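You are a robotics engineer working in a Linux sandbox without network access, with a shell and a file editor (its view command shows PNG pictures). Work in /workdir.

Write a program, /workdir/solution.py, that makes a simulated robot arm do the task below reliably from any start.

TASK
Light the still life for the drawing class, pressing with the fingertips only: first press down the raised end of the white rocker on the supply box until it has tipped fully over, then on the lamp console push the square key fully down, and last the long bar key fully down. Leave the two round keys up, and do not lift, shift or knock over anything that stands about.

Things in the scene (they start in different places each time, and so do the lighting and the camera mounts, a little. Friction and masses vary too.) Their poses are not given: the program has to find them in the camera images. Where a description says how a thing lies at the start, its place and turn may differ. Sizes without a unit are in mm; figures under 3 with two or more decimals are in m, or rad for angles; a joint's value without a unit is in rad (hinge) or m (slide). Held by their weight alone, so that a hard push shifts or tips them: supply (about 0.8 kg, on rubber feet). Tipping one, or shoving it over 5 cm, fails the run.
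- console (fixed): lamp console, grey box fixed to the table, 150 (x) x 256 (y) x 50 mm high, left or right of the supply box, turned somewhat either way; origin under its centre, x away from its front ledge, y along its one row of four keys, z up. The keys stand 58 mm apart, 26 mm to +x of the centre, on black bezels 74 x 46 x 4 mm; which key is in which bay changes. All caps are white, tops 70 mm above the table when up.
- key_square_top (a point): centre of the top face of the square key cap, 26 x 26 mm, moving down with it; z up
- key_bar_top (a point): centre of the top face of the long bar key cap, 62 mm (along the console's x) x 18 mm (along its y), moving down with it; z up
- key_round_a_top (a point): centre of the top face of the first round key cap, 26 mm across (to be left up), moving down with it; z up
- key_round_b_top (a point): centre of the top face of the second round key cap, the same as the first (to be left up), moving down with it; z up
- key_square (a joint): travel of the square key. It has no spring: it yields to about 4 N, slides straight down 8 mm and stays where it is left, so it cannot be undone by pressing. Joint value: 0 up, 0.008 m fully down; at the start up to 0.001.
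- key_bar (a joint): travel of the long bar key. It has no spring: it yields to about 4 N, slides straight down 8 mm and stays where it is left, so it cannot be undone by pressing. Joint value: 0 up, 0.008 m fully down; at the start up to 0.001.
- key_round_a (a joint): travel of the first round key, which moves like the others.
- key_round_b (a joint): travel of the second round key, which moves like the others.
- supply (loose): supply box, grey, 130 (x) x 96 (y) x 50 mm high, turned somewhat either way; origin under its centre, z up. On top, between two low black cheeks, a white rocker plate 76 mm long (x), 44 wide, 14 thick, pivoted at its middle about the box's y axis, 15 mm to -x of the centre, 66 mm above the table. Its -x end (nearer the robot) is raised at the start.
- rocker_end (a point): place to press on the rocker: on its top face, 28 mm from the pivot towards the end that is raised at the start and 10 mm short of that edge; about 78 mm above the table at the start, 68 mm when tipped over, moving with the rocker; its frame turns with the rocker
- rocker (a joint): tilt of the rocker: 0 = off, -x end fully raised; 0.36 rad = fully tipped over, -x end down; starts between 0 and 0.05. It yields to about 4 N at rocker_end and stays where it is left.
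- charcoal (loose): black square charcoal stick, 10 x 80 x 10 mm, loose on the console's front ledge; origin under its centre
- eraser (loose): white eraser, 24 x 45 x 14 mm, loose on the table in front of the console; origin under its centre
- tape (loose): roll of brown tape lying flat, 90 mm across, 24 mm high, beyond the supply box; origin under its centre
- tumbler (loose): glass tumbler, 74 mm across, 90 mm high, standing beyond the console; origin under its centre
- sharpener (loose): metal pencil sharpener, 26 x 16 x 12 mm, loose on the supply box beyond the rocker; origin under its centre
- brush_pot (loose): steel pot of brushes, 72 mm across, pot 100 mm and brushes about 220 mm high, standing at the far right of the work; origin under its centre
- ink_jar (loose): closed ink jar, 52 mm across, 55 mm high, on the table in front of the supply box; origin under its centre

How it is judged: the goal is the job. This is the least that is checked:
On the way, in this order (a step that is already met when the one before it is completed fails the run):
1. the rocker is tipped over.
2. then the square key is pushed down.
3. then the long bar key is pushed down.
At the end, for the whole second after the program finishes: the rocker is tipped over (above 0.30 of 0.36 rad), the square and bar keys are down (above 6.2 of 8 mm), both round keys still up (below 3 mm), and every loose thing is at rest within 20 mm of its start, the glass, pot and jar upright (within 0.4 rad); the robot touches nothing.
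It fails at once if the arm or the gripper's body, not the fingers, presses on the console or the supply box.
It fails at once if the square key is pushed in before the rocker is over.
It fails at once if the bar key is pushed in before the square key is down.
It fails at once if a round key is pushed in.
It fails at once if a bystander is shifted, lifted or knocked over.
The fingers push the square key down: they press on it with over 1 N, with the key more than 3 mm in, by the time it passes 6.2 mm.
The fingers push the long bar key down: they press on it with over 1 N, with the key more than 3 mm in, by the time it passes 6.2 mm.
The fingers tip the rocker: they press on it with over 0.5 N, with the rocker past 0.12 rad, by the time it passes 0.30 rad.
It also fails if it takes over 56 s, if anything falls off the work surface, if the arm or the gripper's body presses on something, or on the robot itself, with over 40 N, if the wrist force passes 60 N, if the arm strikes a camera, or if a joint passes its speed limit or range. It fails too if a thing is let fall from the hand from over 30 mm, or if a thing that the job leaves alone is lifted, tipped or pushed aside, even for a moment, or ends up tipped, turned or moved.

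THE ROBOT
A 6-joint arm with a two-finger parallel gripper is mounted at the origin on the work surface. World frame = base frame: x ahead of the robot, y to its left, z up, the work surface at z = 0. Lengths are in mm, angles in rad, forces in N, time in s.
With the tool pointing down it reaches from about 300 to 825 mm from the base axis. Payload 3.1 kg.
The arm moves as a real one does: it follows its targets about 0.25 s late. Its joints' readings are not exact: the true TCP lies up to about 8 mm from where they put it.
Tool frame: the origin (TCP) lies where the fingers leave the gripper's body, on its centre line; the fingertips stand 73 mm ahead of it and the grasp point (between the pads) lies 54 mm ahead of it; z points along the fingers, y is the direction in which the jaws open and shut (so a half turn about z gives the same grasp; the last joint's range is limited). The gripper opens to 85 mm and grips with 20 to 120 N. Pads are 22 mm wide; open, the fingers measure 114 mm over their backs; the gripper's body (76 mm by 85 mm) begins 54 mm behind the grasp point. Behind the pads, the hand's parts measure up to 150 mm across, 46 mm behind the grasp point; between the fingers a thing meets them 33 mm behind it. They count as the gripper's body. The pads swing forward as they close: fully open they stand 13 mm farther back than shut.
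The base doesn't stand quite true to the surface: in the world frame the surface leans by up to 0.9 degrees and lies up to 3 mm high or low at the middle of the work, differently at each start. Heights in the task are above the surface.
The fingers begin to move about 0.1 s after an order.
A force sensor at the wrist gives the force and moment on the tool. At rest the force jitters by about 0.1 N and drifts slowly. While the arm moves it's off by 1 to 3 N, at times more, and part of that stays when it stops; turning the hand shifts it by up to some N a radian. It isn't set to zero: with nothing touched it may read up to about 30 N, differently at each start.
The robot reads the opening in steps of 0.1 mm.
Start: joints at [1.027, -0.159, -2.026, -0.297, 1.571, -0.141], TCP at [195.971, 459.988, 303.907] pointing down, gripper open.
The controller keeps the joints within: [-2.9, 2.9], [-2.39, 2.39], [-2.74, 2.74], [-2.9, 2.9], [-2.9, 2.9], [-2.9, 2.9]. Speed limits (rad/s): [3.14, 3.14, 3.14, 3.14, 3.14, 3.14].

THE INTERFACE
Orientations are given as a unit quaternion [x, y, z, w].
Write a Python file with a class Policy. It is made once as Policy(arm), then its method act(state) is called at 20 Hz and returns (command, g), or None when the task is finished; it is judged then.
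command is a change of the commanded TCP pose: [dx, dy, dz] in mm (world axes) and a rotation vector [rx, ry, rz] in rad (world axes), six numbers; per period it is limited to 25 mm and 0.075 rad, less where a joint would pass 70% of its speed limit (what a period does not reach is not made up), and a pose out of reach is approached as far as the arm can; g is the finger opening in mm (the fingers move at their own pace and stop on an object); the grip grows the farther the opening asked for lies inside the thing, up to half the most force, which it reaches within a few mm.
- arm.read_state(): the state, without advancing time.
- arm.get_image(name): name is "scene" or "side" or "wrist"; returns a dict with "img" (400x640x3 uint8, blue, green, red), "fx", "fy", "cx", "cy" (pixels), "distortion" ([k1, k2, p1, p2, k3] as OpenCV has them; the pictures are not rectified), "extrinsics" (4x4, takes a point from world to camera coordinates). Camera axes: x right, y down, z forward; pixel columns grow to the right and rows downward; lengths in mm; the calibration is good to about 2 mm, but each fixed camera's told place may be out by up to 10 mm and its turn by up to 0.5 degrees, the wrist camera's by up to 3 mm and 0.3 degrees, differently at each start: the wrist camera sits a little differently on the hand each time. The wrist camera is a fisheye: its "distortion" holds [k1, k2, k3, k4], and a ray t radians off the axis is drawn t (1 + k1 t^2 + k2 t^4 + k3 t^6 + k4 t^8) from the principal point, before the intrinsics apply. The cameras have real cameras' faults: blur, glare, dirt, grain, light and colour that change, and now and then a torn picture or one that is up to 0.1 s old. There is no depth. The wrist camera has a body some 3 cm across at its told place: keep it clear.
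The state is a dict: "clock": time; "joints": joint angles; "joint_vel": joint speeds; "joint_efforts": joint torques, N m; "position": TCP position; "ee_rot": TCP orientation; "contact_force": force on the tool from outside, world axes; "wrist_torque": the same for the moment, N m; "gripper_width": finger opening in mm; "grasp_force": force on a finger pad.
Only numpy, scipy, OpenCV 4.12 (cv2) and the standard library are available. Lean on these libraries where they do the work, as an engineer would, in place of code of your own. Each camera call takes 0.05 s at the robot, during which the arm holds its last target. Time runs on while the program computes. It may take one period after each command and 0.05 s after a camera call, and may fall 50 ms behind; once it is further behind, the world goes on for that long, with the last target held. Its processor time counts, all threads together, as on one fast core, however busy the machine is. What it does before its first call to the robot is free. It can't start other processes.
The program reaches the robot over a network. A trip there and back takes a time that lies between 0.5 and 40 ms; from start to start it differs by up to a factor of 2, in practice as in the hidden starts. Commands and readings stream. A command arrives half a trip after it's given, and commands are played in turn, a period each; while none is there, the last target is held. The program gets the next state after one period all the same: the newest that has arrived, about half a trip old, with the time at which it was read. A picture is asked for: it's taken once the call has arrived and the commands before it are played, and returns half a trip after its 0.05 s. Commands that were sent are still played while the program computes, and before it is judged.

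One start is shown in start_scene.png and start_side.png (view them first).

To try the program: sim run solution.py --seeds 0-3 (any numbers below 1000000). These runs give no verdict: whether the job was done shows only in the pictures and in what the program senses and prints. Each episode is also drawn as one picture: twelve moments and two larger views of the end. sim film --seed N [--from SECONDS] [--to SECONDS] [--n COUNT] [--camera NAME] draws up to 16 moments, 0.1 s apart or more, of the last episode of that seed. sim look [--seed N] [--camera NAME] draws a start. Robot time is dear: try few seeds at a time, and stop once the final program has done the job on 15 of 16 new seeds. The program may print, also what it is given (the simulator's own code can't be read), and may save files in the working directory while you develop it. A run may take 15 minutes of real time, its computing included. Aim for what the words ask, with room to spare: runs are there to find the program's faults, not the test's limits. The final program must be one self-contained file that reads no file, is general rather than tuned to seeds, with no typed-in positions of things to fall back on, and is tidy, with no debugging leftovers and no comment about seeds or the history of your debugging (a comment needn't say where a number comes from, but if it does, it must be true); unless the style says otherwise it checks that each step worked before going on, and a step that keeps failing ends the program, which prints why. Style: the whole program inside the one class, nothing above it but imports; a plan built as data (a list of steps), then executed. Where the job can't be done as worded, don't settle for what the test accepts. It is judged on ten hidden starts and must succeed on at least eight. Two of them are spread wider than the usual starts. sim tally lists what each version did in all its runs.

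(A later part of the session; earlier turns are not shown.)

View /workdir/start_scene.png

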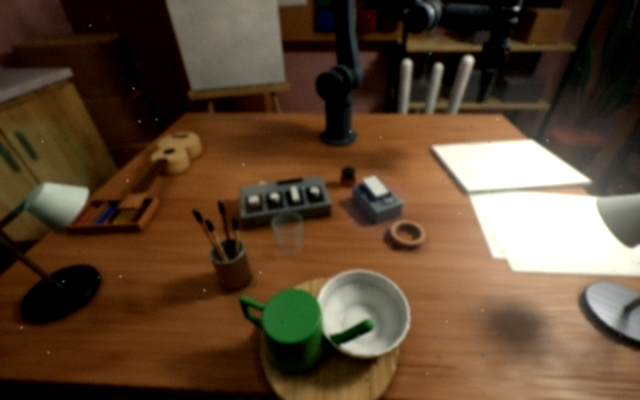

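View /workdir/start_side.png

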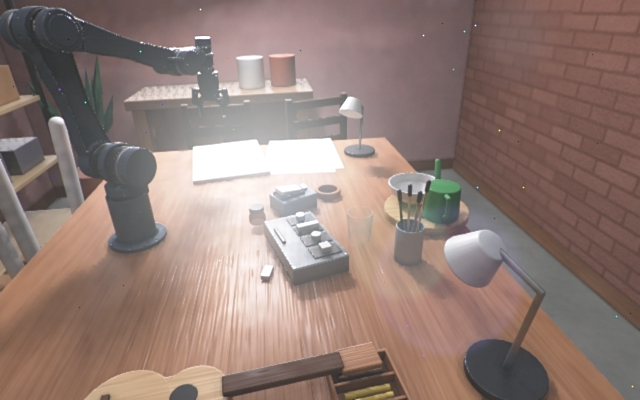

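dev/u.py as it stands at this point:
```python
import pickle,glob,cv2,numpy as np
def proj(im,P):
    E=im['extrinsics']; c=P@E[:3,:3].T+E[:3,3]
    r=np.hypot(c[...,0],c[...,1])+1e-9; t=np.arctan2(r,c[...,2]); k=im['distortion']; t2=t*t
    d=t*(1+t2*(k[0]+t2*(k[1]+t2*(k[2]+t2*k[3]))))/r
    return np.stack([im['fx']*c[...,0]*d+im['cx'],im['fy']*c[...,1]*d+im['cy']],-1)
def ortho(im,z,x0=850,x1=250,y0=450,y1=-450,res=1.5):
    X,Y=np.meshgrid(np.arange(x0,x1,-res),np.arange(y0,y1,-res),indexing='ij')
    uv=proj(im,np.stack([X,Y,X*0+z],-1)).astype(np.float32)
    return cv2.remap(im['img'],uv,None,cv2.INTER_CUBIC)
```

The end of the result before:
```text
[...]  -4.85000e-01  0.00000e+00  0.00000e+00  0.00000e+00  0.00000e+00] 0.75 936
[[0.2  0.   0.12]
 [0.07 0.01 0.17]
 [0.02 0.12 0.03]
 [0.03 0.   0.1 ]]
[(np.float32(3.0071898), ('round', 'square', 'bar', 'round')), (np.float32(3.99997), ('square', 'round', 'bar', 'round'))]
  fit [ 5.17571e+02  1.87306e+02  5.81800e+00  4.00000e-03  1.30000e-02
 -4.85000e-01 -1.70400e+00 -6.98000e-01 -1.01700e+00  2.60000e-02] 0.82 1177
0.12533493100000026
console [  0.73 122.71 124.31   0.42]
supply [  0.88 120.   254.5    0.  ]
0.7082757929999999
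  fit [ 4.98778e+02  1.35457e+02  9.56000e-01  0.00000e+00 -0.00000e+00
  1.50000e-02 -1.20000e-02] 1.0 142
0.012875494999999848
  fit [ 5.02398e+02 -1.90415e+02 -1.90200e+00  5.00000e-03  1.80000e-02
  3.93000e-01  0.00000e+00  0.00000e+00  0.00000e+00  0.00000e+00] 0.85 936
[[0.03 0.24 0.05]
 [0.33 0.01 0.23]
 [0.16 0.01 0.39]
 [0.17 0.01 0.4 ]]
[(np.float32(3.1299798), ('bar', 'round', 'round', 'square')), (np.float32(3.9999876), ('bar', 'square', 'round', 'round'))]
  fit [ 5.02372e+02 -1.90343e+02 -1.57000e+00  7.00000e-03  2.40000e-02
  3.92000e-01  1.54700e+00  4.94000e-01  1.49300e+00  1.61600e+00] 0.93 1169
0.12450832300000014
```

```bash
cd /workdir; cat solution.py dev/wrap.py > dev/run.py; sim run dev/run.py --seeds 0-1
```

```text
seed 0: ran (51.43 s, 0.74 s of it while the program computed)
  peaks (forces smoothed over 0.04 s; joint_speed as a share of its limit): {'wrist_N': 21.12, 'joint_speed': 0.39}
  printed:
    console [  0.81 126.2  275.69  -0.49]
    supply [  0.85 117.19 168.79   0.07]
      fit [496.961 -81.186   2.807   0.      0.      0.016   0.006] 1.0 106
    miss -1.219537903921676 12.311979442195913 16.9583
      fit [498.92  -81.742   3.11    0.     -0.      0.01    0.367] 1.0 106
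    rocker [498.92  -81.742   3.11    0.     -0.      0.01    0.367]
      fit [519.412 185.078   3.977   0.007   0.004  -0.489   0.      0.      0.      0.   ] 0.7 728
    [[0.46 0.01 0.29]
     [0.15 0.01 0.49]
     [0.01 0.35 0.04]
     [0.13 0.01 0.39]]
    [(np.float32(2.9621272), ('round', 'round', 'bar', 'square')), (np.float32(3.9999902), ('square', 'round', 'bar', 'round'))]
      fit [519.487 185.049   3.796   0.004   0.002  -0.489   1.518   1.631  -0.156   0.84 ] 0.89 932
    miss -1.6199500404207754 14.520786337323035 32.35
      fit [519.523 185.047   3.884   0.004   0.001  -0.489   9.321   1.519  -0.418   0.859] 0.87 942
    square [519.523 185.047   3.884   0.004   0.001  -0.489   9.321   1.519  -0.418   0.859]
    miss -1.307522237857512 14.04140174271952 44.2417
      fit [519.382 185.014   3.832   0.002   0.001  -0.489   9.657   1.596   7.18    0.781] 0.88 943
    bar [519.382 185.014   3.832   0.002   0.001  -0.489   9.657   1.596   7.18    0.781]
    Done: the rocker is over, the square and bar keys are down.
    /workdir/dev/data/b_1799213320775.pkl
seed 1: ran (49.86 s, 0.78 s of it while the program computed)
  peaks (forces smoothed over 0.04 s; joint_speed as a share of its limit): {'wrist_N': 20.05, 'joint_speed': 0.33}
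  printed:
    console [  0.78 121.16 125.12   0.35]
    supply [  0.89 119.   254.5    0.  ]
      fit [497.235 131.173  -1.135   0.      0.      0.014  -0.036] 1.0 106
    miss 0.49340428194520314 12.558020404930492 16.4667
      fit [498.569 131.217  -1.271   0.     -0.      0.009   0.343] 1.0 106
    rocker [498.569 131.217  -1.271   0.     -0.      0.009   0.343]
      fit [ 504.59  -195.077   -0.659    0.01     0.001    0.389    0.       0.       0.       0.   ] 0.72 740
    [[0.   0.45 0.03]
     [0.5  0.   0.24]
     [0.13 0.01 0.48]
     [0.17 0.02 0.46]]
    [(np.float32(2.8360808), ('bar', 'round', 'round', 'square')), (np.float32(3.9999914), ('bar', 'square', 'round', 'round'))]
      fit [ 504.033 -195.407    0.024    0.009    0.018    0.39     1.717    0.373    2.246    2.145] 0.92 911
    miss -1.3610852241000657 14.867552524709337 31.3
      fit [ 504.183 -195.324    0.025    0.012    0.016    0.391    2.135    8.707    2.661    2.372] 0.87 914
    square [ 504.183 -195.324    0.025    0.012    0.016    0.391    2.135    8.707    2.661    2.372]
    miss -0.8023779363731265 13.797172896515885 42.75
      fit [ 504.264 -195.297   -0.068    0.012    0.014    0.391    8.572    9.045    2.408    1.911] 0.91 954
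    bar [ 504.264 -195.297   -0.068    0.012    0.014    0.391    8.572    9.045    2.408    1.911]
    Done: the rocker is over, the square and bar keys are down.
    /workdir/dev/data/b_1799213320162.pkl
seed 0 drawn, picture: /workdir/pics/film_7_0.png
seed 1 drawn, picture: /workdir/pics/film_7_1.png
2 run
```

View /workdir/pics/film_7_0.png

```bash
cd /workdir; cat > dev/f.py <<'E'
from u import *
import sys
np.set_printoptions(precision=2,suppress=True,linewidth=160)
calls,tr=pickle.load(open(sys.argv[1],'rb'))
a,b=float(sys.argv[2]),float(sys.argv[3])
for st,c in tr:
    if a<st['clock']<b: print('%.2f'%st['clock'],st['position'],st['contact_force'],'%.4f'%abs(st['joint_vel']).max(),c[:3] if c is not None else None, st['gripper_width'])
E
python3 dev/f.py dev/data/b_1799213320775.pkl 9 18.6;  python3 dev/f.py dev/data/b_1799213320775.pkl 29 33
```

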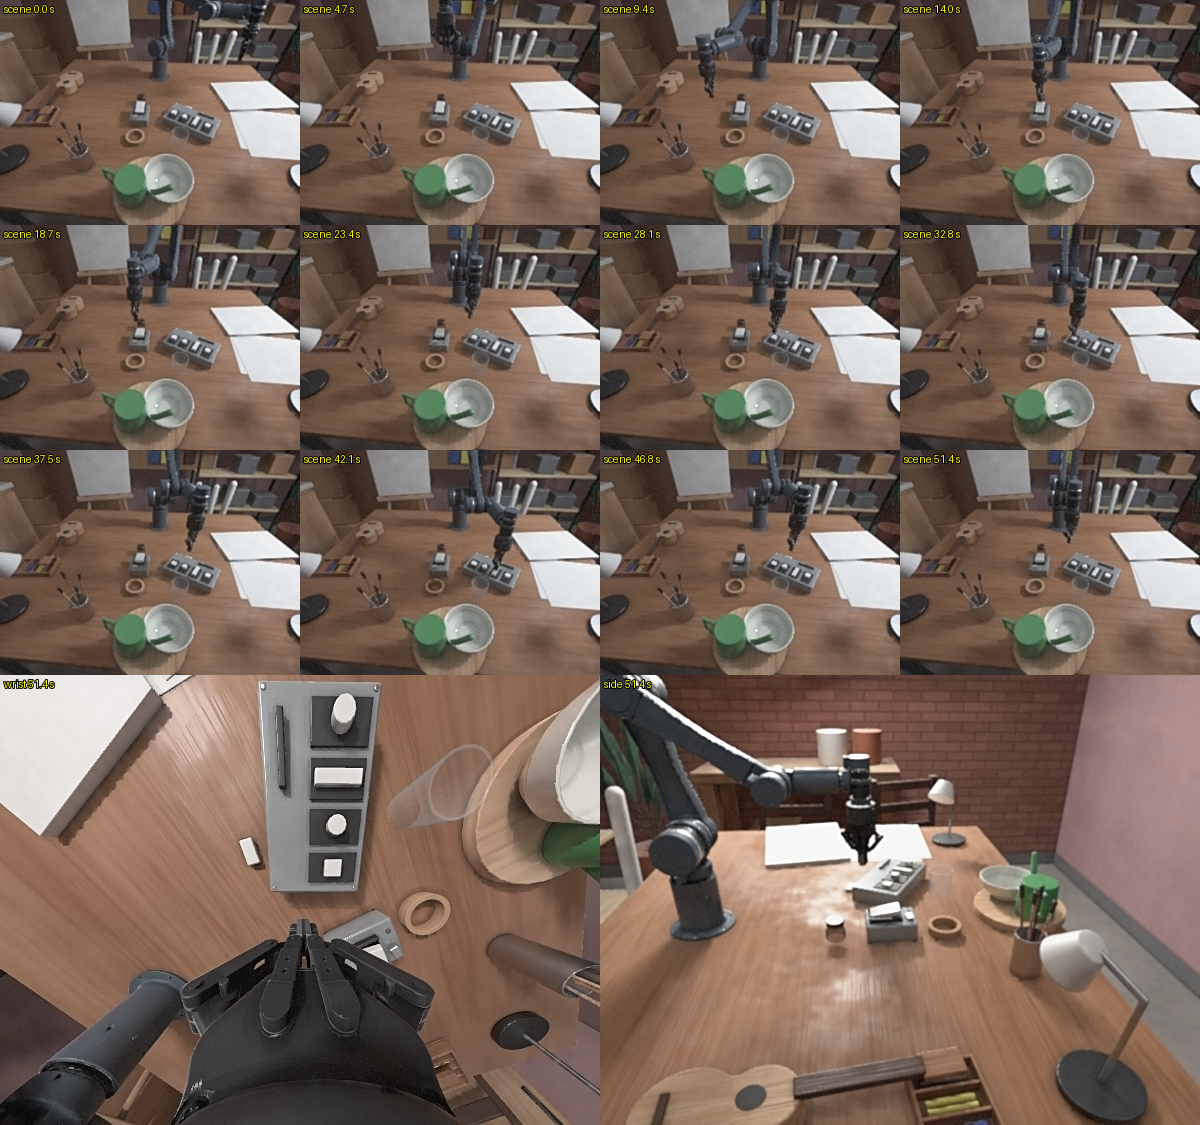

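```text
9.03 [ 490.11 -219.47  199.28] [ 1.72  4.35 -7.21] 0.0167 [0. 0. 0.] 0.0
9.08 [ 490.24 -219.36  199.25] [ 1.43  4.39 -7.56] 0.0111 [0. 0. 0.] 0.0
9.13 [ 490.32 -219.28  199.22] [ 1.76  4.51 -7.58] 0.0070 [0. 0. 0.] 0.0
9.18 [ 490.38 -219.23  199.21] [ 1.68  4.52 -7.65] 0.0050 [-0.1   1.46 -0.01] 0.0
9.45 [ 490.48 -219.15  199.15] [ 1.75  4.59 -7.7 ] 0.0010 [-0.3   4.3  -0.02] 0.0
9.50 [ 490.49 -219.13  199.15] [ 1.57  4.51 -7.71] 0.0022 [-0.48  6.88 -0.03] 0.0
9.55 [ 490.57 -218.97  199.16] [ 1.77  4.37 -7.8 ] 0.0147 [-0.63  9.07 -0.04] 0.0
9.60 [ 490.9  -218.32  199.2 ] [ 2.24  3.84 -6.95] 0.0422 [-0.74 10.73 -0.05] 0.0
9.65 [ 491.63 -216.77  199.29] [ 2.55  3.39 -7.81] 0.1056 [-0.81 11.77 -0.05] 0.0
9.70 [ 491.93 -213.65  199.62] [ 2.03  3.63 -7.66] 0.1484 [-0.84 12.12 -0.06] 0.0
9.75 [ 491.64 -208.11  199.47] [ 2.01  3.37 -7.6 ] 0.1978 [-0.81 11.77 -0.05] 0.0
9.80 [ 490.93 -200.86  199.1 ] [ 1.7   4.15 -7.48] 0.2480 [-0.74 10.73 -0.05] 0.0
9.85 [ 490.21 -192.23  198.99] [ 1.51  4.05 -7.17] 0.2942 [-0.63  9.07 -0.04] 0.0
9.90 [ 489.53 -182.6   199.06] [ 0.53  5.15 -8.59] 0.3261 [-0.48  6.88 -0.03] 0.0
9.95 [ 488.95 -172.52  199.2 ] [ 1.2   5.31 -8.52] 0.3415 [-0.3   4.3  -0.02] 0.0
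10.00 [ 488.37 -162.41  199.32] [ 1.81  6.22 -8.47] 0.3440 [-0.1   1.46 -0.01] 0.0
10.05 [ 487.89 -152.43  199.39] [ 1.62  6.02 -8.31] 0.3470 [0. 0. 0.] 0.0
10.10 [ 487.61 -142.59  199.41] [ 2.74  4.56 -8.02] 0.3510 [0. 0. 0.] 0.0
10.15 [ 487.59 -132.92  199.33] [ 1.73  6.47 -8.98] 0.3404 [0. 0. 0.] 0.0
10.20 [ 487.3  -126.28  199.24] [ 1.4   5.94 -8.17] 0.1653 [0. 0. 0.] 0.0
10.25 [ 486.39 -123.74  199.12] [ 0.49  4.52 -7.67] 0.1211 [0. 0. 0.] 0.0
10.30 [ 485.88 -121.1   199.02] [ 1.97  4.72 -7.42] 0.0870 [0. 0. 0.] 0.0
10.35 [ 485.34 -119.9   198.95] [ 1.8   4.08 -8.02] 0.0614 [0. 0. 0.] 0.0
10.40 [ 484.89 -119.28  198.88] [ 1.6   4.99 -7.62] 0.0426 [0. 0. 0.] 0.0
10.45 [ 484.54 -118.94  198.83] [ 1.76  4.89 -7.96] 0.0299 [0. 0. 0.] 0.0
10.50 [ 484.27 -118.78  198.77] [ 1.99  4.62 -7.48] 0.0208 [0. 0. 0.] 0.0
10.55 [ 484.08 -118.72  198.75] [ 2.04  4.61 -7.63] 0.0144 [0. 0. 0.] 0.0
10.60 [ 483.94 -118.69  198.73] [ 2.11  4.56 -7.59] 0.0095 [0. 0. 0.] 0.0
10.65 [ 483.83 -118.68  198.71] [ 2.05  4.51 -7.54] 0.0077 [0. 0. 0.] 0.0
10.70 [ 483.76 -118.68  198.7 ] [ 2.16  4.53 -7.58] 0.0054 [-0.85  1.11 -0.3 ] 0.0
10.96 [ 483.62 -118.6   198.68] [ 2.    4.6  -7.78] 0.0022 [-2.44  3.2  -0.87] 0.0
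11.01 [ 483.59 -118.57  198.66] [ 2.01  4.52 -7.68] 0.0056 [-3.74  4.9  -1.33] 0.0
11.06 [ 483.41 -118.37  198.6 ] [ 2.35  4.42 -7.57] 0.0262 [-4.58  6.01 -1.63] 0.0
11.11 [ 482.86 -117.68  198.4 ] [ 2.17  3.79 -7.99] 0.0718 [-4.88  6.39 -1.74] 0.0
11.16 [ 481.69 -116.29  198.09] [ 1.59  4.8  -7.91] 0.1309 [-4.58  6.01 -1.63] 0.0
11.21 [ 479.66 -114.13  197.41] [ 1.73  5.25 -8.32] 0.1964 [-3.74  4.9  -1.33] 0.0
11.26 [ 476.84 -111.21  196.45] [ 1.75  3.56 -7.31] 0.2498 [-2.44  3.2  -0.87] 0.0
11.31 [ 473.49 -107.59  195.32] [ 1.76  3.21 -7.23] 0.2825 [-0.85  1.11 -0.3 ] 0.0
11.36 [ 469.95 -103.28  194.1 ] [ 1.6   3.53 -7.51] 0.2884 [0. 0. 0.] 0.0
11.41 [466.63 -98.34 192.9 ] [ 2.37  3.31 -9.13] 0.2675 [0. 0. 0.] 0.0
11.46 [463.82 -93.48 191.85] [ 2.11  4.1  -8.71] 0.2208 [0. 0. 0.] 0.0
11.51 [461.72 -88.86 191.02] [ 1.83  4.5  -9.05] 0.1684 [0. 0. 0.] 0.0
11.56 [460.21 -84.93 190.42] [ 1.59  6.56 -7.63] 0.1273 [0. 0. 0.] 0.0
11.61 [458.79 -84.13 189.97] [ 1.45  3.95 -7.64] 0.0870 [0. 0. 0.] 0.0
11.66 [457.85 -83.1  189.62] [ 1.99  4.16 -7.23] 0.0610 [0. 0. 0.] 0.0
11.71 [457.22 -82.18 189.36] [ 1.89  4.85 -7.5 ] 0.0439 [0. 0. 0.] 0.0
11.76 [456.71 -81.95 189.16] [ 2.2   4.65 -7.56] 0.0348 [0. 0. 0.] 0.0
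11.81 [456.33 -81.82 189.01] [ 1.86  4.57 -7.64] 0.0202 [0. 0. 0.] 0.0
11.86 [456.09 -81.76 188.91] [ 1.79  4.42 -7.56] 0.0139 [0. 0. 0.] 0.0
11.91 [455.92 -81.69 188.84] [ 2.19  4.56 -7.55] 0.0097 [0. 0. 0.] 0.0
11.96 [455.8  -81.66 188.78] [ 2.32  4.53 -7.83] 0.0062 [0. 0. 0.] 0.0
12.01 [455.72 -81.63 188.74] [ 2.1   4.42 -7.98] 0.0047 [-0.   -0.01 -1.29] 0.0
12.06 [455.66 -81.61 188.72] [ 2.17  4.72 -7.84] 0.0037 [-0.01 -0.03 -3.61] 0.0
12.11 [455.64 -81.6  188.71] [ 2.15  4.51 -7.76] 0.0090 [-0.01 -0.05 -5.22] 0.0
12.16 [455.64 -81.6  188.71] [ 2.09  4.73 -8.01] 0.0395 [-0.01 -0.05 -5.79] 0.0
12.21 [455.74 -81.63 188.86] [ 1.95  4.28 -7.59] 0.1009 [-0.01 -0.05 -5.22] 0.0
12.26 [456.17 -81.72 188.59] [ 2.19  5.53 -6.64] 0.1847 [-0.01 -0.03 -3.61] 0.0
12.31 [456.21 -81.8  186.11] [ 2.21  4.37 -7.08] 0.2291 [-0.   -0.01 -1.29] 0.0
12.36 [456.01 -81.72 182.17] [ 2.52  5.58 -8.2 ] 0.2736 [0. 0. 0.] 0.0
12.41 [455.85 -81.66 177.88] [ 1.23  5.46 -7.94] 0.2754 [0. 0. 0.] 0.0
12.46 [455.66 -81.64 173.84] [ 1.15  5.2  -7.3 ] 0.2407 [0. 0. 0.] 0.0
12.51 [455.54 -81.56 170.57] [ 1.55  5.86 -8.46] 0.1943 [0. 0. 0.] 0.0
12.56 [455.52 -81.58 168.21] [ 1.96  5.42 -7.86] 0.1477 [0. 0. 0.] 0.0
12.61 [455.53 -81.56 166.54] [ 1.67  5.38 -7.73] 0.1082 [0. 0. 0.] 0.0
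12.66 [455.55 -81.58 165.37] [ 2.01  4.5  -7.57] 0.0756 [0. 0. 0.] 0.0
12.71 [455.56 -81.58 164.56] [ 1.8   4.33 -7.59] 0.0535 [0. 0. 0.] 0.0
12.76 [455.57 -81.57 164.  ] [ 1.77  4.71 -7.51] 0.0373 [0. 0. 0.] 0.0
12.81 [455.58 -81.59 163.62] [ 1.98  4.95 -7.66] 0.0252 [0. 0. 0.] 0.0
12.86 [455.58 -81.57 163.35] [ 1.87  4.71 -7.78] 0.0177 [0. 0. 0.] 0.0
12.91 [455.6  -81.49 163.15] [ 1.95  4.46 -7.79] 0.0116 [0. 0. 0.] 0.0
12.96 [455.61 -81.44 163.02] [ 2.06  4.59 -7.44] 0.0085 [0. 0. 0.] 0.0
13.01 [455.61 -81.41 162.92] [ 2.11  4.4  -7.57] 0.0051 [0. 0. 0.] 0.0
13.06 [455.61 -81.41 162.85] [ 1.99  4.56 -7.64] 0.0034 [0. 0. 0.] 0.0
13.11 [455.61 -81.37 162.8 ] [ 2.04  4.8  -7.67] 0.0026 [0. 0. 0.] 0.0
13.16 [455.6  -81.38 162.75] [ 2.07  4.72 -7.53] 0.0058 [0. 0. 0.] 0.0
13.21 [455.55 -81.6  162.73] [ 2.07  4.42 -7.51] 0.0090 [ 0.   0.  -0.3] 0.0
13.26 [455.53 -81.72 162.71] [ 2.01  4.7  -7.65] 0.0050 [ 0.   0.  -0.3] 0.0
13.31 [455.51 -81.84 162.69] [ 1.99  4.54 -7.72] 0.0041 [ 0.   0.  -0.3] 0.0
13.36 [455.5  -81.91 162.65] [ 1.97  4.63 -7.67] 0.0066 [ 0.   0.  -0.3] 0.0
13.41 [455.49 -81.96 162.54] [ 1.96  4.56 -7.68] 0.0101 [ 0.   0.  -0.3] 0.0
13.46 [455.47 -81.99 162.36] [ 1.81  4.78 -7.44] 0.0138 [ 0.   0.  -0.3] 0.0
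13.51 [455.47 -82.   162.16] [ 1.8   4.84 -7.65] 0.0170 [ 0.   0.  -0.3] 0.0
13.56 [455.46 -82.01 161.93] [ 1.74  4.69 -7.63] 0.0195 [ 0.   0.  -0.3] 0.0
13.61 [455.46 -82.01 161.66] [ 1.88  4.75 -7.71] 0.0205 [ 0.   0.  -0.3] 0.0
13.66 [455.46 -82.02 161.4 ] [ 1.92  4.5  -7.65] 0.0210 [ 0.   0.  -0.3] 0.0
13.71 [455.46 -82.02 161.12] [ 1.77  4.58 -7.64] 0.0228 [ 0.   0.  -0.3] 0.0
13.76 [455.45 -82.01 160.84] [ 1.96  4.6  -7.63] 0.0224 [ 0.   0.  -0.3] 0.0
13.81 [455.45 -82.02 160.54] [ 1.67  4.53 -7.55] 0.0240 [ 0.   0.  -0.3] 0.0
13.86 [455.45 -82.01 160.25] [ 1.68  4.65 -7.66] 0.0242 [ 0.   0.  -0.3] 0.0
13.91 [455.49 -81.94 159.96] [ 1.75  4.5  -7.47] 0.0233 [ 0.   0.  -0.3] 0.0
13.96 [455.48 -81.92 159.66] [ 1.35  4.61 -7.23] 0.0242 [ 0.   0.  -0.3] 0.0
14.01 [455.49 -81.91 159.36] [ 1.72  4.74 -7.36] 0.0249 [ 0.   0.  -0.3] 0.0
14.06 [455.49 -81.93 159.07] [ 1.87  4.97 -7.5 ] 0.0243 [ 0.   0.  -0.3] 0.0
14.11 [455.49 -81.91 158.77] [ 1.91  4.84 -7.4 ] 0.0247 [ 0.   0.  -0.3] 0.0
14.16 [455.49 -81.93 158.47] [ 1.9   4.91 -7.58] 0.0248 [ 0.   0.  -0.3] 0.0
14.21 [455.49 -81.92 158.17] [ 2.03  4.7  -7.43] 0.0241 [ 0.   0.  -0.3] 0.0
14.26 [455.49 -81.92 157.87] [ 1.89  4.56 -7.82] 0.0251 [ 0.   0.  -0.3] 0.0
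14.31 [455.49 -81.92 157.58] [ 1.84  4.78 -7.49] 0.0243 [ 0.   0.  -0.3] 0.0
14.36 [455.49 -81.92 157.27] [ 1.83  4.6  -7.7 ] 0.0245 [ 0.   0.  -0.3] 0.0
14.41 [455.49 -81.93 156.98] [ 2.06  4.54 -7.6 ] 0.0236 [ 0.   0.  -0.3] 0.0
14.46 [455.49 -81.92 156.68] [ 1.95  4.56 -7.69] 0.0239 [ 0.   0.  -0.3] 0.0
14.51 [455.49 -81.92 156.37] [ 1.95  4.77 -7.26] 0.0236 [ 0.   0.  -0.3] 0.0
14.56 [455.49 -81.92 156.07] [ 1.98  4.53 -7.55] 0.0243 [ 0.   0.  -0.3] 0.0
14.61 [455.49 -81.92 155.77] [ 1.91  4.48 -7.53] 0.0243 [ 0.   0.  -0.3] 0.0
14.66 [455.48 -81.92 155.47] [ 1.67  4.56 -7.73] 0.0246 [ 0.   0.  -0.3] 0.0
14.71 [455.49 -81.93 155.18] [ 1.95  4.65 -7.67] 0.0241 [ 0.   0.  -0.3] 0.0
14.76 [455.49 -81.92 154.87] [ 1.88  4.65 -7.61] 0.0243 [ 0.   0.  -0.3] 0.0
14.81 [455.49 -81.92 154.57] [ 2.11  4.88 -7.46] 0.0230 [ 0.   0.  -0.3] 0.0
14.86 [455.49 -81.92 154.28] [ 1.7   4.52 -7.86] 0.0237 [ 0.   0.  -0.3] 0.0
14.91 [455.49 -81.92 153.97] [ 1.7   4.48 -7.84] 0.0247 [ 0.   0.  -0.3] 0.0
14.96 [455.49 -81.92 153.68] [ 1.81  4.65 -7.49] 0.0242 [ 0.   0.  -0.3] 0.0
15.01 [455.49 -81.93 153.37] [ 1.68  4.5  -7.73] 0.0233 [ 0.   0.  -0.3] 0.0
15.06 [455.49 -81.93 153.08] [ 1.82  4.85 -7.46] 0.0246 [ 0.   0.  -0.3] 0.0
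15.11 [455.49 -81.92 152.78] [ 1.85  4.89 -7.51] 0.0242 [ 0.   0.  -0.3] 0.0
15.16 [455.49 -81.92 152.48] [ 1.61  4.83 -7.69] 0.0240 [ 0.   0.  -0.3] 0.0
15.21 [455.51 -81.93 152.22] [ 1.22  4.7  -6.46] 0.0280 [ 0.   0.  -0.3] 0.0
15.26 [455.62 -81.96 152.13] [ 0.17  5.06 -4.85] 0.0261 [ 0.   0.  -0.3] 0.0
15.31 [455.7  -81.99 152.02] [-1.09  5.36 -3.36] 0.0231 [ 0.   0.  -0.3] 0.0
15.36 [455.71 -82.01 151.77] [-1.19  5.25 -3.04] 0.0201 [ 0.   0.  -0.3] 0.0
15.41 [455.66 -82.02 151.39] [-1.08  5.17 -2.69] 0.0205 [ 0.   0.  -0.3] 0.0
15.46 [455.59 -82.02 150.99] [-0.71  5.7  -3.04] 0.0219 [ 0.   0.  -0.3] 0.0
15.51 [455.53 -82.03 150.6 ] [-0.72  5.17 -3.37] 0.0270 [ 0.   0.  -0.3] 0.0
15.56 [455.49 -82.05 150.23] [-0.73  4.77 -3.7 ] 0.0317 [ 0.   0.  -0.3] 0.0
15.61 [455.45 -82.06 149.87] [-1.37  5.4  -3.06] 0.0208 [ 0.   0.  -0.3] 0.0
15.66 [455.41 -82.07 149.5 ] [-1.1   5.37 -3.37] 0.0219 [ 0.   0.  -0.3] 0.0
15.71 [455.42 -82.08 149.19] [-0.65  5.51 -3.13] 0.0234 [ 0.   0.  -0.3] 0.0
15.76 [455.41 -82.1  148.87] [-0.73  5.53 -3.35] 0.0236 [ 0.   0.  -0.3] 0.0
15.81 [455.38 -82.11 148.53] [-1.25  5.52 -3.3 ] 0.0232 [ 0.   0.  -0.3] 0.0
15.86 [455.38 -82.12 148.23] [-0.67  5.34 -3.96] 0.0310 [ 0.   0.  -0.3] 0.0
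15.91 [455.35 -82.13 147.91] [-1.68  6.03 -3.37] 0.0220 [ 0.   0.  -0.3] 0.0
15.96 [455.34 -82.14 147.59] [-1.31  5.69 -3.65] 0.0313 [ 0.   0.  -0.3] 0.0
16.01 [455.36 -82.16 147.32] [-2.06  5.84 -2.84] 0.0225 [ 0.   0.  -0.3] 0.0
16.06 [455.36 -82.17 147.03] [-1.52  5.53 -3.08] 0.0223 [ 0.   0.  -0.3] 0.0
16.11 [455.37 -82.18 146.76] [-2.19  5.77 -2.62] 0.0224 [ 0.   0.  -0.3] 0.0
16.16 [455.37 -82.19 146.48] [-2.69  6.02 -2.09] 0.0240 [ 0.   0.  -0.3] -0.0
16.21 [455.35 -82.2  146.2 ] [-3.41  5.93 -1.62] 0.0233 [ 0.   0.  -0.3] -0.0
16.26 [455.33 -82.2  145.9 ] [-3.91  6.28 -1.05] 0.0227 [ 0.   0.  -0.3] -0.0
16.31 [455.36 -82.23 145.64] [-3.38  5.88 -1.18] 0.0268 [ 0.   0.  -0.3] -0.0
16.36 [455.41 -82.26 145.44] [-3.24  5.96 -1.06] 0.0258 [ 0.   0.  -0.3] -0.0
16.41 [455.42 -82.28 145.16] [-3.71  5.91 -0.84] 0.0249 [ 0.   0.  -0.3] -0.0
16.46 [455.42 -82.3  144.87] [-3.56  5.98 -0.87] 0.0240 [ 0.   0.  -0.3] -0.0
16.51 [455.41 -82.31 144.56] [-3.32  6.36 -1.01] 0.0243 [ 0.   0.  -0.3] -0.0
16.56 [455.4  -82.32 144.25] [-3.48  6.04 -1.27] 0.0249 [ 0.   0.  -0.3] -0.0
16.61 [455.38 -82.33 143.93] [-3.24  6.16 -1.36] 0.0237 [ 0.   0.  -0.3] -0.0
16.66 [455.37 -82.35 143.62] [-3.39  6.23 -1.22] 0.0243 [ 0.   0.  -0.3] -0.0
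16.71 [455.36 -82.36 143.3 ] [-3.33  6.41 -1.34] 0.0235 [ 0.   0.  -0.3] -0.0
16.76 [455.35 -82.36 142.99] [-3.4   6.35 -1.44] 0.0242 [ 0.   0.  -0.3] -0.0
16.81 [455.33 -82.37 142.67] [-3.24  6.3  -1.48] 0.0243 [ 0.   0.  -0.3] -0.0
16.86 [455.42 -82.4  142.56] [-3.9   6.25  0.56] 0.0373 [ 0.   0.  -0.3] -0.0
16.91 [455.6  -82.48 142.52] [-3.94  6.4   1.29] 0.0291 [ 0.   0.  -0.3] -0.0
16.96 [455.73 -82.52 142.46] [-4.76  6.44  2.49] 0.0304 [0. 0. 2.] -0.0
17.01 [455.87 -82.58 142.41] [-4.98  6.47  3.72] 0.0292 [0.   0.   1.41] -0.0
17.06 [455.99 -82.63 142.36] [-5.28  6.69  4.83] 0.0128 [0.   0.   4.08] -0.0
17.11 [456.   -82.62 142.38] [-5.25  6.85  4.46] 0.0020 [0.   0.   6.36] -0.0
17.16 [456.   -82.63 142.38] [-5.29  6.86  4.44] 0.0019 [0.   0.   8.01] -0.0
17.21 [455.86 -82.61 142.47] [-2.01  5.87  0.95] 0.0934 [0.   0.   8.88] -0.0
17.26 [454.96 -82.37 142.8 ] [ 2.72  4.01 -6.64] 0.2527 [0.   0.   8.88] 0.0
17.31 [453.07 -81.55 143.24] [ 1.14  4.9  -9.38] 0.3499 [0.   0.   8.01] 0.0
17.36 [452.22 -81.25 146.6 ] [ 1.23  4.27 -9.14] 0.4198 [0.   0.   6.36] 0.0
17.41 [452.42 -81.32 152.34] [ 1.56  4.75 -9.15] 0.4847 [0.   0.   4.08] 0.0
17.46 [452.83 -81.47 159.08] [ 2.02  4.88 -8.87] 0.5222 [0.   0.   1.41] 0.0
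17.51 [453.17 -81.56 166.02] [ 2.    5.46 -9.05] 0.5139 [0. 0. 0.] 0.0
17.56 [453.45 -81.67 172.7 ] [ 1.52  5.92 -9.24] 0.4619 [0. 0. 0.] 0.0
17.61 [453.63 -81.7  178.51] [ 2.42  5.71 -7.81] 0.3815 [0. 0. 0.] 0.0
17.66 [453.66 -81.72 183.06] [ 1.49  5.79 -7.11] 0.2954 [0. 0. 0.] 0.0
17.71 [453.57 -81.68 186.4 ] [ 0.72  4.68 -7.87] 0.2447 [0. 0. 0.] 0.0
17.76 [453.74 -81.66 189.35] [ 1.31  4.53 -8.19] 0.1761 [0. 0. 0.] 0.0
17.81 [454.08 -81.69 191.93] [ 1.9   4.38 -7.45] 0.1269 [0. 0. 0.] 0.0
17.86 [454.36 -81.76 193.91] [ 2.2   5.14 -7.86] 0.0908 [0. 0. 0.] 0.0
17.91 [454.57 -81.8  195.38] [ 1.99  5.16 -7.94] 0.0651 [0. 0. 0.] 0.0
17.96 [454.75 -81.83 196.46] [ 1.6   5.36 -7.21] 0.0448 [0. 0. 0.] 0.0
18.01 [454.89 -81.87 197.28] [ 1.63  4.87 -7.84] 0.0320 [0. 0. 0.] 0.0
18.06 [455.   -81.88 197.88] [ 1.87  4.71 -7.8 ] 0.0225 [0. 0. 0.] 0.0
18.11 [455.09 -81.92 198.33] [ 1.82  4.74 -7.82] 0.0151 [0. 0. 0.] 0.0
18.16 [455.17 -81.93 198.67] [ 1.83  4.6  -7.95] 0.0108 [0. 0. 0.] 0.0
18.21 [455.24 -81.94 198.92] [ 1.63  4.56 -8.02] 0.0075 [0. 0. 0.] 0.0
18.26 [455.28 -81.95 199.1 ] [ 1.85  4.57 -7.86] 0.0057 [ 0.92 -1.19  0.08] 0.0
18.31 [455.32 -81.96 199.25] [ 1.93  4.52 -7.67] 0.0038 [ 2.64 -3.42  0.24] 0.0
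18.36 [455.37 -81.97 199.34] [ 1.88  4.63 -7.63] 0.0059 [ 4.04 -5.23  0.36] 0.0
18.41 [455.53 -82.02 199.55] [ 1.59  4.64 -7.85] 0.0212 [ 4.95 -6.42  0.44] 0.0
18.46 [456.15 -82.6  200.49] [ 1.23  5.02 -8.28] 0.0648 [ 5.27 -6.83  0.47] 0.0
18.51 [457.77 -84.23 201.94] [ 1.41  5.38 -7.54] 0.1364 [ 4.95 -6.42  0.44] 0.0
18.56 [459.95 -86.91 202.4 ] [ 0.4   5.32 -6.29] 0.1905 [ 4.04 -5.23  0.36] 0.0
29.05 [501.58  95.7  155.26] [ 2.43  4.85 -7.5 ] 0.0053 [ 0.   0.  -0.3] 0.0
29.10 [501.59  95.7  155.16] [ 2.59  4.81 -7.47] 0.0087 [ 0.   0.  -0.3] 0.0
29.15 [501.58  95.7  154.99] [ 2.7   4.55 -7.57] 0.0131 [ 0.   0.  -0.3] 0.0
29.20 [501.57  95.7  154.78] [ 2.49  4.37 -7.52] 0.0147 [ 0.   0.  -0.3] 0.0
29.25 [501.57  95.7  154.54] [ 2.26  4.71 -7.6 ] 0.0160 [ 0.   0.  -0.3] 0.0
29.30 [501.56  95.7  154.28] [ 2.29  4.62 -7.5 ] 0.0180 [ 0.   0.  -0.3] 0.0
29.35 [501.56  95.7  154.01] [ 2.5   4.8  -7.23] 0.0178 [ 0.   0.  -0.3] 0.0
29.40 [501.56  95.69 153.73] [ 2.26  4.57 -7.45] 0.0201 [ 0.   0.  -0.3] 0.0
29.45 [501.56  95.7  153.45] [ 2.39  4.76 -7.52] 0.0204 [ 0.   0.  -0.3] 0.0
29.50 [501.56  95.7  153.16] [ 2.33  5.11 -7.53] 0.0206 [ 0.   0.  -0.3] 0.0
29.55 [501.55  95.7  152.86] [ 2.43  4.92 -7.86] 0.0202 [ 0.   0.  -0.3] 0.0
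29.60 [501.56  95.69 152.57] [ 2.21  4.88 -7.88] 0.0200 [ 0.   0.  -0.3] 0.0
29.65 [501.56  95.7  152.27] [ 2.46  4.83 -8.01] 0.0205 [ 0.   0.  -0.3] 0.0
29.70 [501.56  95.7  151.98] [ 2.68  4.69 -8.02] 0.0207 [ 0.   0.  -0.3] 0.0
29.75 [501.56  95.69 151.68] [ 2.52  5.1  -7.54] 0.0215 [ 0.   0.  -0.3] 0.0
29.80 [501.56  95.7  151.38] [ 2.35  4.94 -7.59] 0.0200 [ 0.   0.  -0.3] 0.0
29.85 [501.56  95.69 151.08] [ 2.67  5.04 -7.87] 0.0208 [ 0.   0.  -0.3] 0.0
29.90 [501.56  95.7  150.78] [ 2.62  4.91 -7.97] 0.0211 [ 0.   0.  -0.3] 0.0
29.95 [501.56  95.7  150.49] [ 2.45  4.91 -7.87] 0.0209 [ 0.   0.  -0.3] 0.0
30.00 [501.56  95.7  150.18] [ 2.42  4.79 -7.9 ] 0.0203 [ 0.   0.  -0.3] 0.0
30.05 [501.56  95.7  149.88] [ 2.59  4.82 -7.69] 0.0218 [ 0.   0.  -0.3] 0.0
30.10 [501.56  95.7  149.59] [ 2.32  4.49 -7.29] 0.0209 [ 0.   0.  -0.3] 0.0
30.15 [501.56  95.7  149.28] [ 2.23  4.58 -7.4 ] 0.0213 [ 0.   0.  -0.3] 0.0
30.20 [501.56  95.7  148.99] [ 2.45  4.54 -7.54] 0.0207 [ 0.   0.  -0.3] 0.0
30.25 [501.56  95.7  148.69] [ 2.45  4.83 -7.81] 0.0199 [ 0.   0.  -0.3] 0.0
30.30 [501.56  95.7  148.39] [ 2.71  4.7  -7.68] 0.0209 [ 0.   0.  -0.3] 0.0
30.35 [501.56  95.7  148.09] [ 2.63  4.75 -7.93] 0.0212 [ 0.   0.  -0.3] 0.0
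30.40 [501.56  95.69 147.79] [ 2.7   4.71 -7.65] 0.0205 [ 0.   0.  -0.3] 0.0
30.45 [501.56  95.7  147.48] [ 2.5   4.62 -7.73] 0.0213 [ 0.   0.  -0.3] 0.0
30.50 [501.56  95.69 147.19] [ 2.62  4.76 -7.66] 0.0194 [ 0.   0.  -0.3] 0.0
30.55 [501.56  95.7  146.89] [ 2.49  4.35 -7.62] 0.0217 [ 0.   0.  -0.3] 0.0
30.60 [501.56  95.7  146.58] [ 2.56  4.48 -7.53] 0.0205 [ 0.   0.  -0.3] 0.0
30.65 [501.56  95.7  146.29] [ 2.41  4.69 -7.68] 0.0201 [ 0.   0.  -0.3] 0.0
30.70 [501.56  95.7  145.98] [ 2.29  4.85 -7.55] 0.0208 [ 0.   0.  -0.3] 0.0
30.75 [501.56  95.7  145.69] [ 2.12  4.93 -7.54] 0.0216 [ 0.   0.  -0.3] 0.0
30.80 [501.56  95.7  145.39] [ 2.37  4.79 -7.61] 0.0215 [ 0.   0.  -0.3] 0.0
30.85 [501.56  95.7  145.09] [ 2.57  4.95 -7.5 ] 0.0202 [ 0.   0.  -0.3] 0.0
30.90 [501.57  95.69 144.81] [ 1.9   4.61 -6.13] 0.0265 [ 0.   0.  -0.3] 0.0
30.95 [501.67  95.72 144.76] [-0.54  4.21 -3.32] 0.0217 [ 0.   0.  -0.3] 0.0
31.00 [501.68  95.72 144.54] [-0.89  4.24 -3.45] 0.0199 [ 0.   0.  -0.3] 0.0
31.05 [501.67  95.72 144.24] [-0.58  4.37 -3.83] 0.0208 [ 0.   0.  -0.3] 0.0
31.10 [501.66  95.72 143.91] [-0.51  4.16 -3.47] 0.0213 [ 0.   0.  -0.3] 0.0
31.15 [501.67  95.72 143.59] [-0.41  4.32 -3.65] 0.0218 [ 0.   0.  -0.3] 0.0
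31.20 [501.66  95.73 143.25] [-0.2   4.42 -3.6 ] 0.0208 [ 0.   0.  -0.3] 0.0
31.25 [501.66  95.73 142.92] [ 0.13  4.5  -4.12] 0.0208 [ 0.   0.  -0.3] 0.0
31.30 [501.66  95.73 142.6 ] [ 0.03  4.69 -3.81] 0.0211 [ 0.   0.  -0.3] 0.0
31.35 [501.66  95.73 142.28] [ 0.14  4.39 -3.76] 0.0204 [ 0.   0.  -0.3] 0.0
31.40 [501.66  95.74 141.97] [ 0.03  4.34 -3.66] 0.0212 [ 0.   0.  -0.3] 0.0
31.45 [501.66  95.73 141.64] [ 0.14  4.4  -3.52] 0.0210 [ 0.   0.  -0.3] 0.0
31.50 [501.65  95.74 141.33] [ 0.15  4.65 -3.6 ] 0.0210 [ 0.   0.  -0.3] 0.0
31.55 [501.65  95.74 141.03] [ 0.5   4.51 -3.53] 0.0212 [ 0.   0.  -0.3] 0.0
31.60 [501.65  95.74 140.72] [ 0.43  4.29 -3.66] 0.0215 [ 0.   0.  -0.3] 0.0
31.65 [501.65  95.75 140.42] [ 0.6   4.57 -3.66] 0.0198 [ 0.   0.  -0.3] 0.0
31.70 [501.64  95.75 140.11] [ 0.66  4.63 -3.71] 0.0210 [ 0.   0.  -0.3] 0.0
31.75 [501.64  95.75 139.8 ] [ 0.65  4.88 -3.59] 0.0212 [ 0.   0.  -0.3] 0.0
31.80 [501.64  95.75 139.5 ] [ 0.94  4.54 -3.69] 0.0198 [ 0.   0.  -0.3] 0.0
31.85 [501.64  95.75 139.2 ] [ 0.81  5.   -3.66] 0.0207 [ 0.   0.  -0.3] 0.0
31.90 [501.63  95.75 138.89] [ 0.9   4.59 -3.97] 0.0210 [ 0.   0.  -0.3] 0.0
31.95 [501.63  95.76 138.58] [ 0.74  4.67 -3.84] 0.0213 [ 0.   0.  -0.3] 0.0
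32.00 [501.63  95.76 138.29] [ 1.11  4.61 -3.78] 0.0212 [ 0.   0.  -0.3] 0.0
32.05 [501.63  95.76 137.99] [ 1.2   4.82 -3.58] 0.0207 [ 0.   0.  -0.3] 0.0
32.10 [501.62  95.76 137.69] [ 1.17  4.69 -3.77] 0.0206 [ 0.   0.  -0.3] 0.0
32.15 [501.62  95.77 137.38] [ 1.26  4.69 -3.49] 0.0201 [ 0.   0.  -0.3] 0.0
32.20 [501.62  95.77 137.09] [ 1.37  4.63 -3.76] 0.0213 [ 0.   0.  -0.3] 0.0
32.25 [501.67  95.78 136.91] [-0.76  4.46 -1.41] 0.0197 [ 0.   0.  -0.3] 0.0
32.30 [501.7   95.81 136.84] [-3.34  3.93  2.07] 0.0209 [ 0.   0.  -0.3] 0.0
32.35 [501.71  95.93 136.79] [-5.66  3.39  4.31] 0.0320 [0. 0. 2.] 0.0
32.40 [501.74  95.99 136.73] [-8.01  2.55  7.4 ] 0.0212 [0.   0.   1.36] 0.0
32.45 [501.76  96.01 136.68] [-9.86  2.01  9.43] 0.0074 [0.   0.   3.96] 0.0
32.50 [501.77  95.99 136.69] [-9.95  2.46  9.63] 0.0057 [0.   0.   6.16] 0.0
32.55 [501.77  95.98 136.69] [-10.     2.25   9.5 ] 0.0025 [0.   0.   7.76] 0.0
32.60 [501.7   95.97 136.73] [-7.2   2.35  6.67] 0.0660 [0.   0.   8.61] 0.0
32.65 [501.1   95.93 136.92] [ 4.84  4.54 -6.05] 0.1985 [0.   0.   8.61] -0.0
32.70 [499.3   95.83 137.33] [ 3.08  5.11 -8.32] 0.3202 [0.   0.   7.76] -0.0
32.75 [497.96  95.75 140.05] [ 2.45  4.63 -8.07] 0.3643 [0.   0.   6.16] 0.0
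32.80 [497.97  95.76 145.43] [ 2.28  4.45 -7.98] 0.4086 [0.   0.   3.96] 0.0
32.85 [498.4   95.79 152.08] [ 2.49  3.91 -8.45] 0.4431 [0.   0.   1.36] 0.0
32.90 [498.76  95.81 158.89] [ 3.54  4.08 -7.9 ] 0.4387 [0. 0. 0.] 0.0
32.95 [499.02  95.84 165.37] [ 2.91  4.62 -7.97] 0.3969 [0. 0. 0.] 0.0
```

```bash
cd /workdir; cat > dev/show.py <<'E'
import sys; sys.path.insert(0,'.')
from u import *
rows=[]
for f in sys.argv[1:]:
    calls,tr=pickle.load(open(f,'rb'))
    sup=[c for c in calls if c[0]=='supply']; con=[c for c in calls if c[0]=='console']
    b=con[0][2]['supply']; r=[]
    for c in sup[:2]:
        ps=sorted(c[1],key=lambda p:p['eye'][1])
        r.append(ortho(ps[-1],50+b[2],b[0]+80,b[0]-80,b[1]+80,b[1]-80,.4))
    r.append(np.dstack([r[0][...,0],r[1][...,0],r[1][...,0]]))
    r.append(con[0][1][0]['img'][:,160:480]); r.append(con[0][1][1]['img'][:,160:480])
    rows.append(np.hstack([x[:400,:400] for x in r]))
cv2.imwrite('dev/o.png',np.vstack(rows))
E
python3 dev/show.py dev/data/b_*; sim film --seed 0 --from 14.5 --to 17 --n 4 --camera wrist
```

View /workdir/dev/o.png

```text
picture: /workdir/pics/part_0_0.png
```

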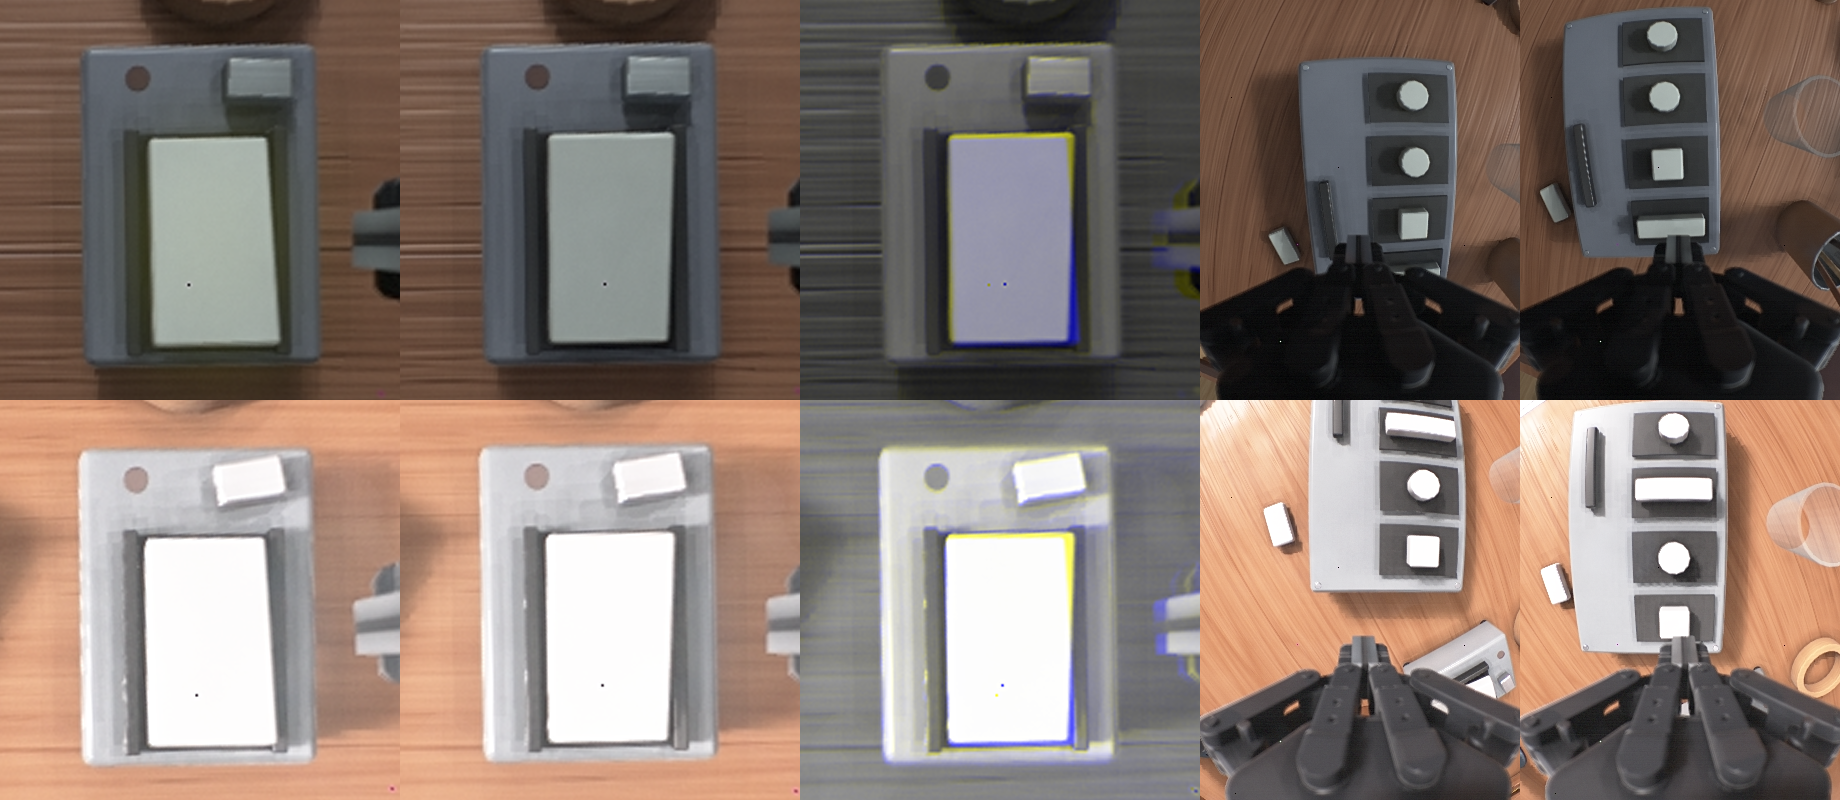

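View /workdir/pics/part_0_0.png

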